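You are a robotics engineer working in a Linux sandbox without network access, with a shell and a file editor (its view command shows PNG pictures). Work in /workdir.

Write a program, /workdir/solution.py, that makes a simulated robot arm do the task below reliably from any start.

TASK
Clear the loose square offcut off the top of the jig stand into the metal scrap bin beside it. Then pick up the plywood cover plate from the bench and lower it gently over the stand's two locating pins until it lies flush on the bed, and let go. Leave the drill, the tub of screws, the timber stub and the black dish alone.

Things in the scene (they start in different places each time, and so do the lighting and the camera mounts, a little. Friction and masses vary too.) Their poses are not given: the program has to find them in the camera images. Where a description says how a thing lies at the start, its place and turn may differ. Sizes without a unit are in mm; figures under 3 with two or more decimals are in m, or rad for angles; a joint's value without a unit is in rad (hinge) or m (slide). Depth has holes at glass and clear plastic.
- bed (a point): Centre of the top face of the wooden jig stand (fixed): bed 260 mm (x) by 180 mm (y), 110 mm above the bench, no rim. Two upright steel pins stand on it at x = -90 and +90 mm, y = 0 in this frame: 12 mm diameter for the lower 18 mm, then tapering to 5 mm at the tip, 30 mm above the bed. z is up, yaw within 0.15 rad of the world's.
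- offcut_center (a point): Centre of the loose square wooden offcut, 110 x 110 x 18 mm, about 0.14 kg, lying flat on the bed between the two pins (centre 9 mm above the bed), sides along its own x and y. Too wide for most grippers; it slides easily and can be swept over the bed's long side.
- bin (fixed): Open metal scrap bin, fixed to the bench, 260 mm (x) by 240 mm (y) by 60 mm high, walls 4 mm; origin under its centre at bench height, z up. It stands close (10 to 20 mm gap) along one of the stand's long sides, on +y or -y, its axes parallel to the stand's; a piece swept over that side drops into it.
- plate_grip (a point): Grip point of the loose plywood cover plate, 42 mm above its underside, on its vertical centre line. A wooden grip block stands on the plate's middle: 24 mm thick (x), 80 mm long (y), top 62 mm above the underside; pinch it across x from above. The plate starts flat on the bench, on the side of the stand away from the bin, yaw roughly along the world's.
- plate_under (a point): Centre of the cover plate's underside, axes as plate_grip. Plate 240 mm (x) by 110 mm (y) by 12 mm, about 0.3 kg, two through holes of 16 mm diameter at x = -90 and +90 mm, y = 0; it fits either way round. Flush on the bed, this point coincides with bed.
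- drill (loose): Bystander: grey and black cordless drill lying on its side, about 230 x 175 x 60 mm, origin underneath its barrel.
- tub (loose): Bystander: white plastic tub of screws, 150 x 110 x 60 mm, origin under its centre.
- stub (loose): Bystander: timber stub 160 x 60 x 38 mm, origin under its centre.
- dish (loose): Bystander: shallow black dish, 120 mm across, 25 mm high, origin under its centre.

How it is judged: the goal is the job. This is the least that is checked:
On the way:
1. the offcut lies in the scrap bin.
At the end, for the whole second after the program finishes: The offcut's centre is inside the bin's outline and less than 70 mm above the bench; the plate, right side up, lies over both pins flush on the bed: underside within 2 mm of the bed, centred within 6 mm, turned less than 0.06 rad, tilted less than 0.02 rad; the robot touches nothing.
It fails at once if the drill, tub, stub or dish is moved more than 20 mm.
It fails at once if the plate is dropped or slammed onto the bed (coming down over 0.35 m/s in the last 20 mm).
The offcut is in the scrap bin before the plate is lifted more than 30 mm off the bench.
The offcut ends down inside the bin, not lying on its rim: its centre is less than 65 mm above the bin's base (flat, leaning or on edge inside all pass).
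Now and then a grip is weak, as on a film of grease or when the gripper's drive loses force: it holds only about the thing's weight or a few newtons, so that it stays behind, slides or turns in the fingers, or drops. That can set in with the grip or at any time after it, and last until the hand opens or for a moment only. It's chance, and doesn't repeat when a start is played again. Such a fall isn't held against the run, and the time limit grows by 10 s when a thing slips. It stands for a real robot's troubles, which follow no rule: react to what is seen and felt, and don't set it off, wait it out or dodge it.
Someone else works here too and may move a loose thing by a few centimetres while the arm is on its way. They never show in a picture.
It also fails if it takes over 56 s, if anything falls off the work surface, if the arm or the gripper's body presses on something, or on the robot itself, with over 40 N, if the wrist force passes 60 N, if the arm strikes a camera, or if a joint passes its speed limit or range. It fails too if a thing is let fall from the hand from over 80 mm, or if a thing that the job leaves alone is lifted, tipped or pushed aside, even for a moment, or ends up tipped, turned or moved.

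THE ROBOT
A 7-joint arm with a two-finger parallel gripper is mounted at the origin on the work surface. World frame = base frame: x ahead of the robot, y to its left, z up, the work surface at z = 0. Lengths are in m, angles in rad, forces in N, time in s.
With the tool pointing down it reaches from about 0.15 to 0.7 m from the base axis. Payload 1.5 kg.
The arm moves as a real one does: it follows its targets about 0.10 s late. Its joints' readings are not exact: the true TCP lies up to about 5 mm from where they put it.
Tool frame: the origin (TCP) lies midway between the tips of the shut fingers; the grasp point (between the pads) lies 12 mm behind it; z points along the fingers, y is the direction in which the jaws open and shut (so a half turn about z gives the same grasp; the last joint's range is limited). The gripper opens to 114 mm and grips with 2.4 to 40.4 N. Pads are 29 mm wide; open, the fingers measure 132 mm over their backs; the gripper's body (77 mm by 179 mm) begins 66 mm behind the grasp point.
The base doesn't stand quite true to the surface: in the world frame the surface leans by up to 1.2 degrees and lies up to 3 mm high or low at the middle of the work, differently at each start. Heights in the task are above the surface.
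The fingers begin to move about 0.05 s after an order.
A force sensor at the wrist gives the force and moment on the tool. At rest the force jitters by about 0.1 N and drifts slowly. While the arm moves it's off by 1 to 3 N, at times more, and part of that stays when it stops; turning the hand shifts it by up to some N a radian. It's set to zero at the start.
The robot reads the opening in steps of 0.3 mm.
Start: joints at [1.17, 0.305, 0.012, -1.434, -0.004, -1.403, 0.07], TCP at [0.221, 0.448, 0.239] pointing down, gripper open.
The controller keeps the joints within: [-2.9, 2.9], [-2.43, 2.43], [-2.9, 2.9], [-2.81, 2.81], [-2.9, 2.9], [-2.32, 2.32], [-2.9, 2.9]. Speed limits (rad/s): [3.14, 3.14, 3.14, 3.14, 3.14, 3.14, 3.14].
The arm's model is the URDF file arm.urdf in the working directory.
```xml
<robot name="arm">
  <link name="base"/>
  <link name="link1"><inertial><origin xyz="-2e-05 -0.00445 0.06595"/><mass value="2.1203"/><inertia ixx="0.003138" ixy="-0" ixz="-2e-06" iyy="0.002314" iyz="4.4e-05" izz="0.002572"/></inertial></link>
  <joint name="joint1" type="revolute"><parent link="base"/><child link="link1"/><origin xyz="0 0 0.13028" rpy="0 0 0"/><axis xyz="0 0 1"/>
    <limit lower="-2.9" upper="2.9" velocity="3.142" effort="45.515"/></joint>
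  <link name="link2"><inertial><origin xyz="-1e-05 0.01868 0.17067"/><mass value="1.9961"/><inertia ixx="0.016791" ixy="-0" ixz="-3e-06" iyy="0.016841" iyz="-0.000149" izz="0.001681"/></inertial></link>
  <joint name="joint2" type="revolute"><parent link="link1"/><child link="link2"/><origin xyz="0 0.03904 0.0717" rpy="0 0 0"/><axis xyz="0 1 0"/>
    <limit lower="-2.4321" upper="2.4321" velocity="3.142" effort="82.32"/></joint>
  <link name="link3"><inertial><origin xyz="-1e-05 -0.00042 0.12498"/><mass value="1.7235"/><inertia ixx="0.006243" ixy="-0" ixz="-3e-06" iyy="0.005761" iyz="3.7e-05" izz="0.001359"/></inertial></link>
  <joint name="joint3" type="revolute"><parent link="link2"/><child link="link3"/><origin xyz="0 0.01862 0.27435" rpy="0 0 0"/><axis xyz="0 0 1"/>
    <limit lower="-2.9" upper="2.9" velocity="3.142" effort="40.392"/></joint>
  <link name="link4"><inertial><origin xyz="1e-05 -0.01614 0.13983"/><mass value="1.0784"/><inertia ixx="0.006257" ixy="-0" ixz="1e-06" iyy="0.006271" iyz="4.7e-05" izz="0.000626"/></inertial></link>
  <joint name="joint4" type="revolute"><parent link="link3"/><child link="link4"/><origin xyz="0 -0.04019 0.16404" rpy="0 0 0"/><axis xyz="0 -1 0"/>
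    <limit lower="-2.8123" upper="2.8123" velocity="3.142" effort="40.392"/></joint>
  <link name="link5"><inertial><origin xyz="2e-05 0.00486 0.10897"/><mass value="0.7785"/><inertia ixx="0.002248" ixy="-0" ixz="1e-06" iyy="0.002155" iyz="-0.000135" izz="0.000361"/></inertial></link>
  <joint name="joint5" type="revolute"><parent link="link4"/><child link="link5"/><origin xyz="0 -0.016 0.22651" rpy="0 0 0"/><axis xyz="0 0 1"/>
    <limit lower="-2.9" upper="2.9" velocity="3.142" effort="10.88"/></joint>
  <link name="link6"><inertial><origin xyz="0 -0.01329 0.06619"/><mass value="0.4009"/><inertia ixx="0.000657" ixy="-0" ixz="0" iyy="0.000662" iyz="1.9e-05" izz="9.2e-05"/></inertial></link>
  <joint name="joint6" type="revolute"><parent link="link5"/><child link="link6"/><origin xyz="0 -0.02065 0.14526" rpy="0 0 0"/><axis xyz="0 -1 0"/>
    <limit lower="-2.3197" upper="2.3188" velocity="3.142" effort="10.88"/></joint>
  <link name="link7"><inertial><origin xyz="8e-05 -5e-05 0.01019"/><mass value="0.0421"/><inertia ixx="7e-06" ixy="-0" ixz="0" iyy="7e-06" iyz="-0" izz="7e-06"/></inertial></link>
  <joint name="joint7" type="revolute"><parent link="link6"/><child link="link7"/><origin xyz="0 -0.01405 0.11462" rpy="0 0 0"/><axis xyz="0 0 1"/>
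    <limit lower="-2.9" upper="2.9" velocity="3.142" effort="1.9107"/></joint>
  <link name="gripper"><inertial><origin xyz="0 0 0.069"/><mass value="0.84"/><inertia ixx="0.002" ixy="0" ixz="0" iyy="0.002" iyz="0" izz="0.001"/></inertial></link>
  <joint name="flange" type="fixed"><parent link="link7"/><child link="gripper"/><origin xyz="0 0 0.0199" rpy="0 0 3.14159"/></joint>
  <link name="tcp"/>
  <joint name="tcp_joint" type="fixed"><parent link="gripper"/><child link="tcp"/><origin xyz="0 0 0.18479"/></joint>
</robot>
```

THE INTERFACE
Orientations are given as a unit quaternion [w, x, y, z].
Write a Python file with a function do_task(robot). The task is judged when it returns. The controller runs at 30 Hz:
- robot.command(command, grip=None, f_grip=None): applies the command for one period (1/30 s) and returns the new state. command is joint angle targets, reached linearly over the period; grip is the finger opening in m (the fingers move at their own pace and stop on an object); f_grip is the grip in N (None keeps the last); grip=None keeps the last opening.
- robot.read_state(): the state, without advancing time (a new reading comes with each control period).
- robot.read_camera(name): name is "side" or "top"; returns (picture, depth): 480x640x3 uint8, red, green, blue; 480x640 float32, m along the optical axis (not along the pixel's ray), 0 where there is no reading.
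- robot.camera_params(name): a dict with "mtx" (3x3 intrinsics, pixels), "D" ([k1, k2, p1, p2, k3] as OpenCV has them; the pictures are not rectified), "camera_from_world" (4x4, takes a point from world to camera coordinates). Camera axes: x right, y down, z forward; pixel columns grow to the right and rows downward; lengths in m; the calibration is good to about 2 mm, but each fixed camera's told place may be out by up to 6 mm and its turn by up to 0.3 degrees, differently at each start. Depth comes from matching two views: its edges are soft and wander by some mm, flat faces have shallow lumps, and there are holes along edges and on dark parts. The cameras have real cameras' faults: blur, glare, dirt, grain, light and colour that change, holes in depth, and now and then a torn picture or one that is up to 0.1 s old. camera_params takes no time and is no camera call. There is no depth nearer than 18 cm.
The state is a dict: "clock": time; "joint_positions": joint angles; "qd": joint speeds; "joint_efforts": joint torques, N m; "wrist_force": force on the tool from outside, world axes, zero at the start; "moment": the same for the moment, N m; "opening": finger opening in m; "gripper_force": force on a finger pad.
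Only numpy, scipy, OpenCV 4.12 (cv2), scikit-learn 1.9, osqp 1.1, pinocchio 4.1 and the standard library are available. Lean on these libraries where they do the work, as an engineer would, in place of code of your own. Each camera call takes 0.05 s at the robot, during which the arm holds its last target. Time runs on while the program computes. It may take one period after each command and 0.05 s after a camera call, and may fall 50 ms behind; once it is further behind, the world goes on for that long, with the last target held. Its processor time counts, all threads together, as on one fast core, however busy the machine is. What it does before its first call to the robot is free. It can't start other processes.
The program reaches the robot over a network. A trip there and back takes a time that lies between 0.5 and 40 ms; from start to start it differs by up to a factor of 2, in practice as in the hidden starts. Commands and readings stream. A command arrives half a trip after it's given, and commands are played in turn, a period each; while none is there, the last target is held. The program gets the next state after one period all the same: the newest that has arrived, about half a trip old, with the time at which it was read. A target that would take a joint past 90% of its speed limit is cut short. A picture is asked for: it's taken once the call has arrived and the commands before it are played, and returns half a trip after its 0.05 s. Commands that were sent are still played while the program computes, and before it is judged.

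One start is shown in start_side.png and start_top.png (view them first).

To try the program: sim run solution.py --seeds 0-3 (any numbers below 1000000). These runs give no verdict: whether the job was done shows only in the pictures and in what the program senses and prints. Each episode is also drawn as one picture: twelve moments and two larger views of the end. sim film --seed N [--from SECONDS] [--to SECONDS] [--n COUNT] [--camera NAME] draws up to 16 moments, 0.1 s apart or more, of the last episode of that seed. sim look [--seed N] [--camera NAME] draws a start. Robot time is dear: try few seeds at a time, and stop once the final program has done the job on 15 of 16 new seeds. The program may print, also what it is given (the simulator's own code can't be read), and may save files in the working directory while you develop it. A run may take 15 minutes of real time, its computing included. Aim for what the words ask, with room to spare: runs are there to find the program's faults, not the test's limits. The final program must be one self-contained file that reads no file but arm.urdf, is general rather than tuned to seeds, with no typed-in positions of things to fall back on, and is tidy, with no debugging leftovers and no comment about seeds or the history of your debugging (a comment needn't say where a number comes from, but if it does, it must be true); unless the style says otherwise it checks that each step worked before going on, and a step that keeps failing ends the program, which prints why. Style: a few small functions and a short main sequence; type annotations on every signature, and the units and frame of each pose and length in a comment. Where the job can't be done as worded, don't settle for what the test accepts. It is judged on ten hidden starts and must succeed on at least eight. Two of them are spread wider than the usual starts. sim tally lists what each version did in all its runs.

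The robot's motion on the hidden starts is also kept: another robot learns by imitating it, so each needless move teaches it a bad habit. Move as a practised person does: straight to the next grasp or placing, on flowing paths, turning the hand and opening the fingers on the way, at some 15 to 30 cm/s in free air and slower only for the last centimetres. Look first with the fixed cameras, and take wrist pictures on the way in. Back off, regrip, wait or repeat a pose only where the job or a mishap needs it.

View /workdir/start_side.png

View /workdir/start_top.png

```bash
cd /workdir; ls -la; sim --help; sim run --help; sim look --help; sim film --help; nproc; python -V
```

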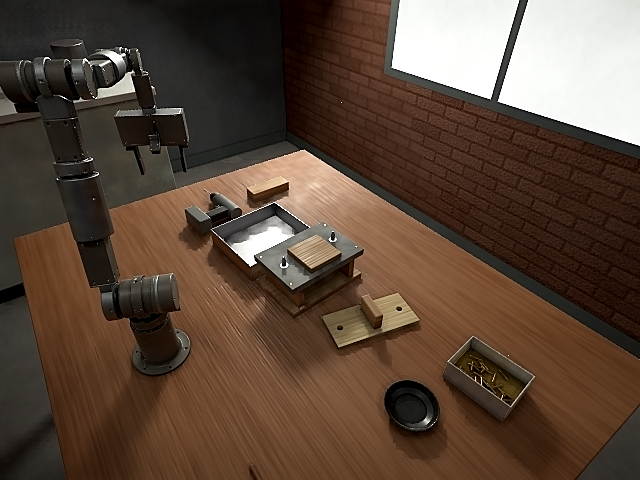

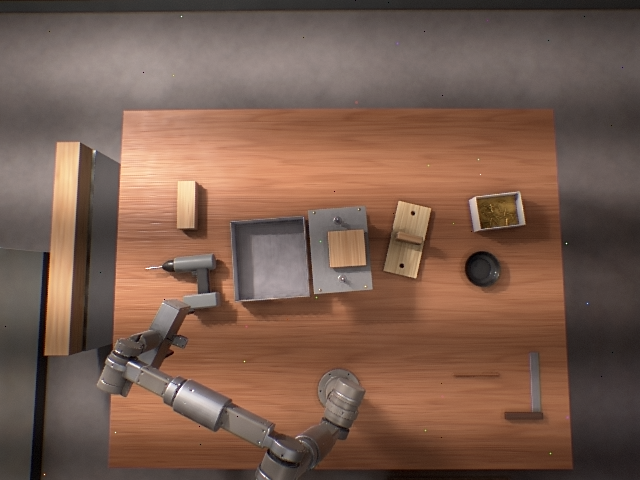

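```text
total 828
drwxr-xr-x  3 agent agent   4096 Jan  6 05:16 .
drwxr-xr-x 23 root  root    4096 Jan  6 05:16 ..
-rw-r--r--  1 agent agent   3461 Jan  1  1970 arm.urdf
drwxr-xr-x  2 agent agent   4096 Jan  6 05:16 pics
-rw-r--r--  1 agent agent 453024 Jan  1  1970 start_side.png
-rw-r--r--  1 agent agent 373560 Jan  1  1970 start_top.png
usage: sim [-h] {run,look,film,tally} ...

positional arguments:
  {run,look,film,tally}

options:
  -h, --help            show this help message and exit
usage: sim run [-h] [--seeds SEEDS] [--film] program

positional arguments:
  program

options:
  -h, --help     show this help message and exit
  --seeds SEEDS
  --film
usage: sim look [-h] [--seed SEED] [--camera CAMERA]

options:
  -h, --help       show this help message and exit
  --seed SEED
  --camera CAMERA
usage: sim film [-h] [--seed SEED] [--from START] [--to STOP] [--n N]
                [--camera CAMERA]

options:
  -h, --help       show this help message and exit
  --seed SEED
  --from START
  --to STOP
  --n N
  --camera CAMERA
4
Python 3.13.15
```

```bash
cd /workdir; mkdir -p data; cat > cap.py <<'E'
import numpy as np, pickle, time, os
def do_task(robot):
    d={'state':robot.read_state()}
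    for n in ('top','side'):
        d[n+'_p']=robot.camera_params(n)
        d[n]=[robot.read_camera(n) for _ in range(3)]
    k=len(os.listdir('data'))
    pickle.dump(d,open(f'data/c{time.time_ns()}.pkl','wb'))
    print(d['state'],d['top_p'],d['side_p'],robot.read_state()['clock'])
E
sim run cap.py --seeds 0-1; ls data pics; sim tally
```

```text
seed 0: ran (1.71 s)
  peaks (forces smoothed over 0.04 s; joint_speed as a share of its limit): {'wrist_N': 0.63, 'joint_speed': 0.01}
  printed:
    {'clock': 0.0, 'joint_positions': array([ 1.17125557e+00,  3.09332791e-01,  1.45164539e-02, -1.43864125e+00,
           -4.97193125e-04, -1.40272662e+00,  6.91568193e-02]), 'qd': array([ 0.00119716, -0.00294976, -0.00082089,  0.00221421,  0.00485464,
            0.00697265, -0.00112202]), 'joint_efforts': array([ -0.14137578, -15.38734885,  -0.546699  ,   8.28040774,
            -0.36547591,  -0.27767134,   0.02419733]), 'wrist_force': array([0., 0., 0.]), 'moment': array([-0.00303321, -0.00196199, -0.00456243]), 'gripper_force': 0.0, 'opening': 0.114366} {'mtx': array([[432.11333333,   0.        , 324.15333333],
           [  0.        , 431.56666667, 239.78666667],
           [  0.        ,   0.        ,   1.        ]]), 'D': array([-0.0562 ,  0.06441,  0.0006 ,  0.00081, -0.02084]), 'camera_from_world': array([[ 0.01108838, -0.99987297, -0.0114497 ,  0.01940491],
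           [-0.99625178, -0.01006441, -0.08591331,  0.468194  ],
           [ 0.08578716,  0.01235942, -0.99623682,  1.38994097],
           [ 0.        ,  0.        ,  0.        ,  1.        ]])} {'mtx': array([[400.1,   0. , 310.3],
           [  0. , 400.1, 248.2],
           [  0. ,   0. ,   1. ]]), 'D': array([0.028, 0.   , 0.   , 0.   , 0.   ]), 'camera_from_world': array([[ 0.81723046, -0.5760128 , -0.01853734, -0.36397443],
           [-0.38545718, -0.52239761, -0.76060732,  0.26155918],
           [ 0.42843569,  0.62873682, -0.64894751,  1.0274657 ],
           [ 0.        ,  0.        ,  0.        ,  1.        ]])} 0.4
seed 1: ran (1.71 s)
  peaks (forces smoothed over 0.04 s; joint_speed as a share of its limit): {'wrist_N': 0.18, 'joint_speed': 0.0}
  printed:
    {'clock': 0.0, 'joint_positions': array([ 1.17201838e+00,  3.04911422e-01,  1.46151501e-02, -1.43872602e+00,
           -2.38461559e-04, -1.40561482e+00,  7.32763973e-02]), 'qd': array([-0.00018863, -0.00042927,  0.00326052,  0.00041141,  0.00333094,
            0.00121733, -0.00107263]), 'joint_efforts': array([ -0.39578419, -19.59929011,  -0.58426525,   8.34295255,
            -0.36638601,   0.02368663,   0.02369011]), 'wrist_force': array([0., 0., 0.]), 'moment': array([ 0.00450226, -0.01030095,  0.00304764]), 'gripper_force': 0.0, 'opening': 0.114366} {'mtx': array([[432.11333333,   0.        , 324.15333333],
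           [  0.        , 431.56666667, 239.78666667],
           [  0.        ,   0.        ,   1.        ]]), 'D': array([-0.0562 ,  0.06441,  0.0006 ,  0.00081, -0.02084]), 'camera_from_world': array([[ 0.01466665, -0.99964265,  0.02234879,  0.00816186],
           [-0.99724835, -0.0162486 , -0.07233064,  0.47053487],
           [ 0.07266793, -0.02122644, -0.99713029,  1.37616475],
           [ 0.        ,  0.        ,  0.        ,  1.        ]])} {'mtx': array([[400.1,   0. , 310.3],
           [  0. , 400.1, 248.2],
           [  0. ,   0. ,   1. ]]), 'D': array([0.028, 0.   , 0.   , 0.   , 0.   ]), 'camera_from_world': array([[ 0.8389677 , -0.54384144, -0.0192272 , -0.36038994],
           [-0.37114386, -0.54599799, -0.75109149,  0.26011599],
           [ 0.39797667,  0.63727756, -0.65991809,  1.03104456],
           [ 0.        ,  0.        ,  0.        ,  1.        ]])} 0.4
2 run
data:
c1799212636078788486.pkl
c1799212636132422224.pkl

pics:
version 1, cap.py: 2 runs, on seeds 0-1; peak wrist force 1 N, highest fall 0 mm, largest shift of a thing to be left alone 0 mm
The program as it stands hasn't run.
```

```bash
cd /workdir; sim run cap.py --seeds 2-11 | grep -E '^seed'; i=0; for f in $(ls data/c*.pkl); do mv $f data/s$i.pkl; i=$((i+1)); done; ls data pics
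cat > v.py <<'E'
import pickle,cv2,numpy as np
ims=[];ims2=[]
for i in range(12):
    d=pickle.load(open(f'data/s{i}.pkl','rb'))
    ims.append(d['top'][0][0][90:400,100:580,::-1]); ims2.append(d['side'][0][0][130:440,120:600,::-1])
for n,m in(('a',ims),('b',ims2)):
  cv2.imwrite(f'pics/{n}.png',np.vstack([np.hstack(m[k*3:k*3+3]) for k in range(4)]))
E
python v.py
```

View /workdir/pics/a.png

View /workdir/pics/b.png

```text
seed 2: ran (1.67 s)
seed 3: ran (1.67 s)
seed 4: ran (1.66 s)
seed 5: ran (1.68 s)
seed 6: ran (1.68 s)
seed 7: ran (1.69 s)
seed 8: ran (1.68 s)
seed 9: ran (1.67 s)
seed 10: ran (1.67 s)
seed 11: ran (1.66 s)
data:
s0.pkl
s1.pkl
s10.pkl
s11.pkl
s2.pkl
s3.pkl
s4.pkl
s5.pkl
s6.pkl
s7.pkl
s8.pkl
s9.pkl

pics:
```

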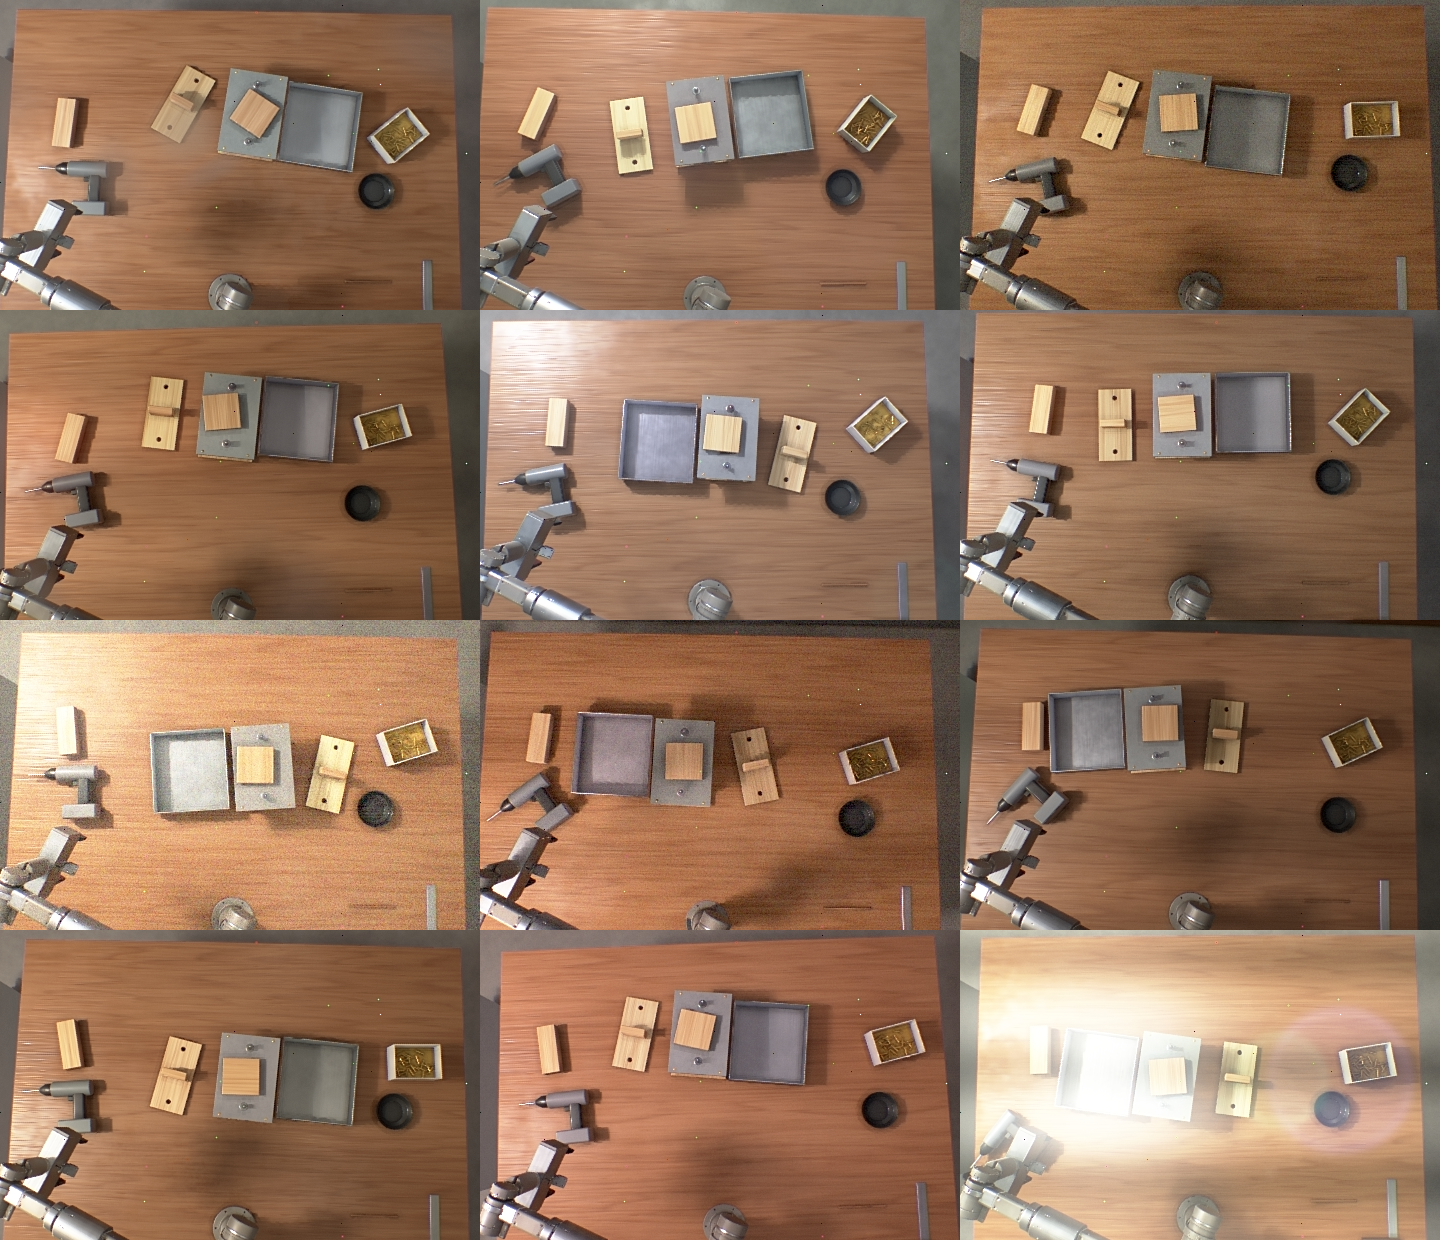

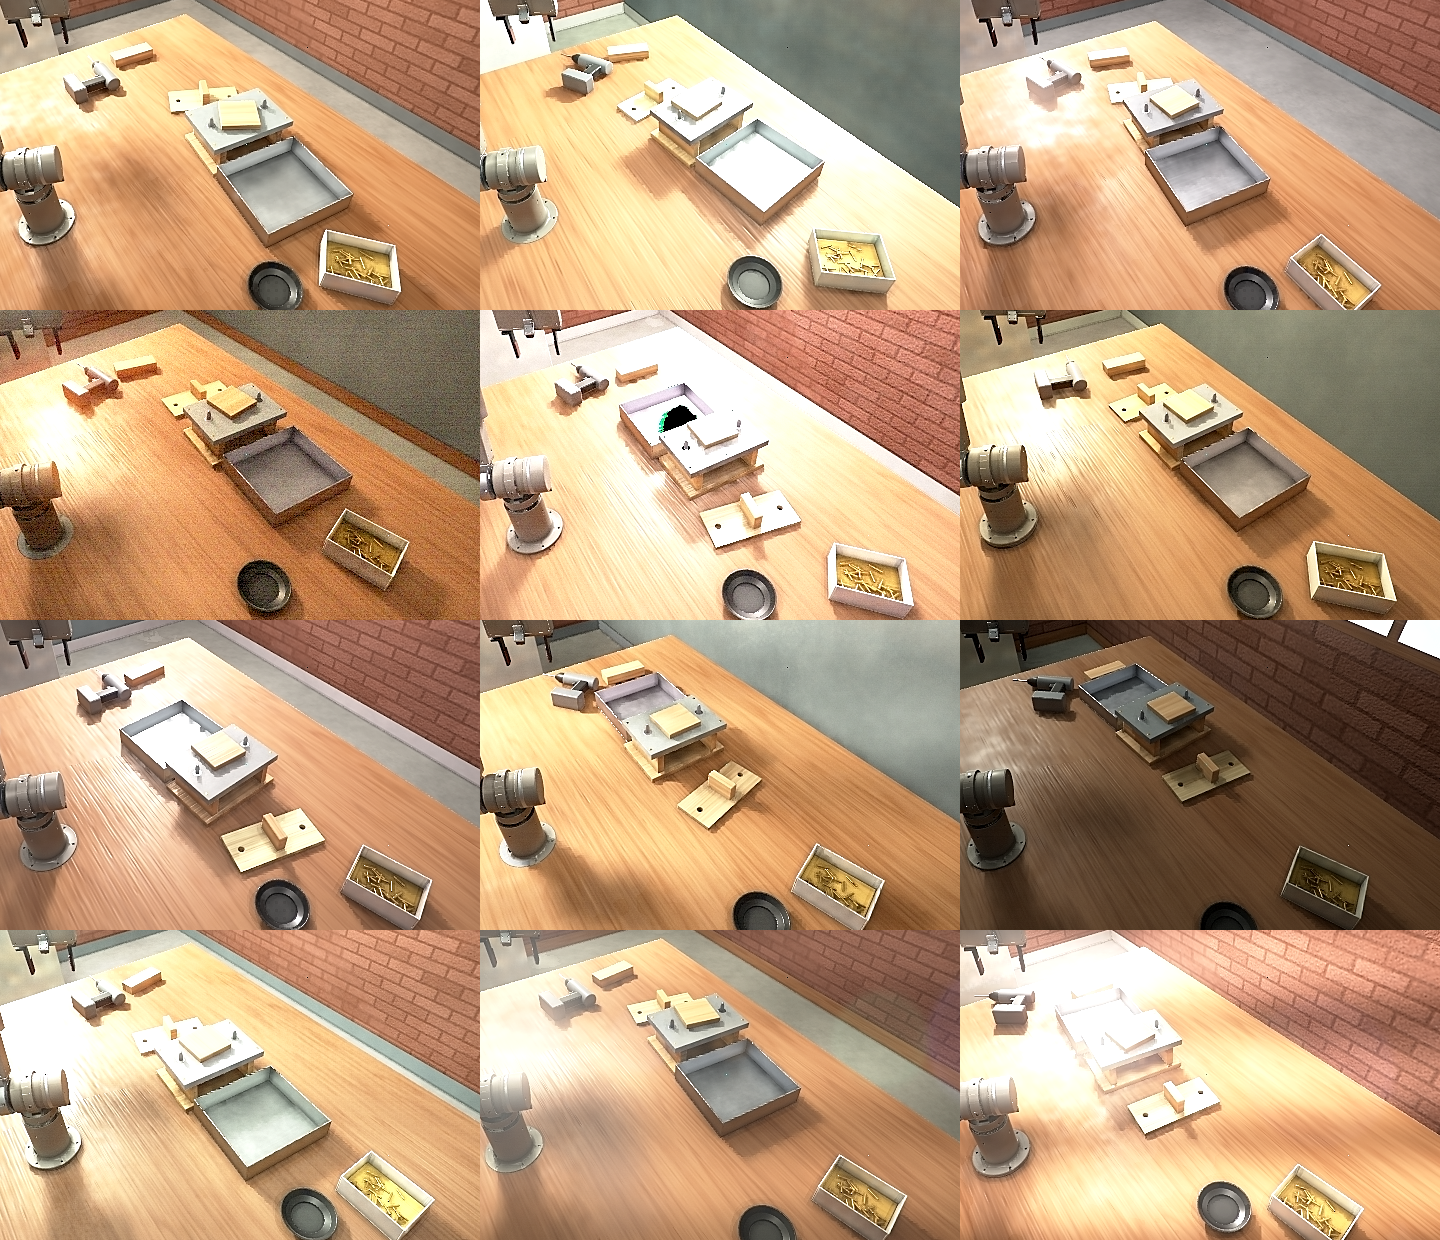

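```bash
cd /workdir; cat > lib.py <<'E'
import pickle,cv2,numpy as np
def load(i): return pickle.load(open(f'data/s{i}.pkl','rb'))
def cloud(dep,p):
    u,v=np.meshgrid(np.arange(640.),np.arange(480.))
    r=cv2.undistortPoints(np.stack([u,v],-1).reshape(-1,1,2),p['mtx'],p['D']).reshape(480,640,2)
    P=np.dstack([r*dep[...,None],dep]); T=np.linalg.inv(p['camera_from_world'])
    W=P@T[:3,:3].T+T[:3,3]; W[dep==0]=np.nan; return W
def col(z,lo,hi):
    c=cv2.applyColorMap((np.clip(np.nan_to_num((z-lo)/(hi-lo)),0,1)*255).astype(np.uint8),cv2.COLORMAP_TURBO); c[np.isnan(z)]=0; return c
E
cat > v.py <<'E'
from lib import *
rows=[]
for i in (0,4,11):
    d=load(i)
    W=cloud(d['top'][0][1],d['top_p']);S=cloud(d['side'][0][1],d['side_p'])
    f=lambda a:cv2.resize(a,None,fx=2.5,fy=2.5,interpolation=cv2.INTER_NEAREST)
    rows.append(np.hstack([f(d['top'][0][0][140:300,200:480,::-1]),f(col(W[140:300,200:480,2],-.02,.15)),f(col(S[180:340,220:460,2],-.02,.15))]))
    for X in (W,S):
        m=(abs(X[...,2])<.03)&(X[...,0]>.1)&(X[...,0]<.75)&(abs(X[...,1])<.55); P=X[m]
        for k in range(5):
            c=np.linalg.lstsq(np.c_[P[:,:2],np.ones(len(P))],P[:,2],rcond=None)[0]; r=P[:,2]-np.c_[P[:,:2],np.ones(len(P))]@c; s=r.std(); P=P[abs(r)<2.5*s]
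        print(i,c,c@[.45,0,1],s)
    a=np.array([x[1] for x in d['top']]); print(np.median(abs(a[0]-a[1])[140:300,200:480]))
cv2.imwrite('pics/a.png',np.vstack(rows))
E
python v.py
```

View /workdir/pics/a.png

```text
0 [0.00045786 0.01004826 0.00399788] 0.004203919946104759 0.004056595683403035
0 [-0.00065414  0.01142073 -0.00188777] -0.0021821384378269797 0.0028619539140250683
0.0033404827
4 [ 0.00045221  0.01620664 -0.00274725] -0.002543752946363039 0.004286768633922904
4 [0.0028196  0.01971625 0.00371579] 0.004984612492693161 0.0027374249468128634
0.0034537315
11 [ 0.00405705 -0.00508931 -0.0030431 ] -0.0012174326109169696 0.00415231672696734
11 [ 0.00978017 -0.00427544  0.00034221] 0.004743286566756119 0.002616131207288178
0.0033643842
```

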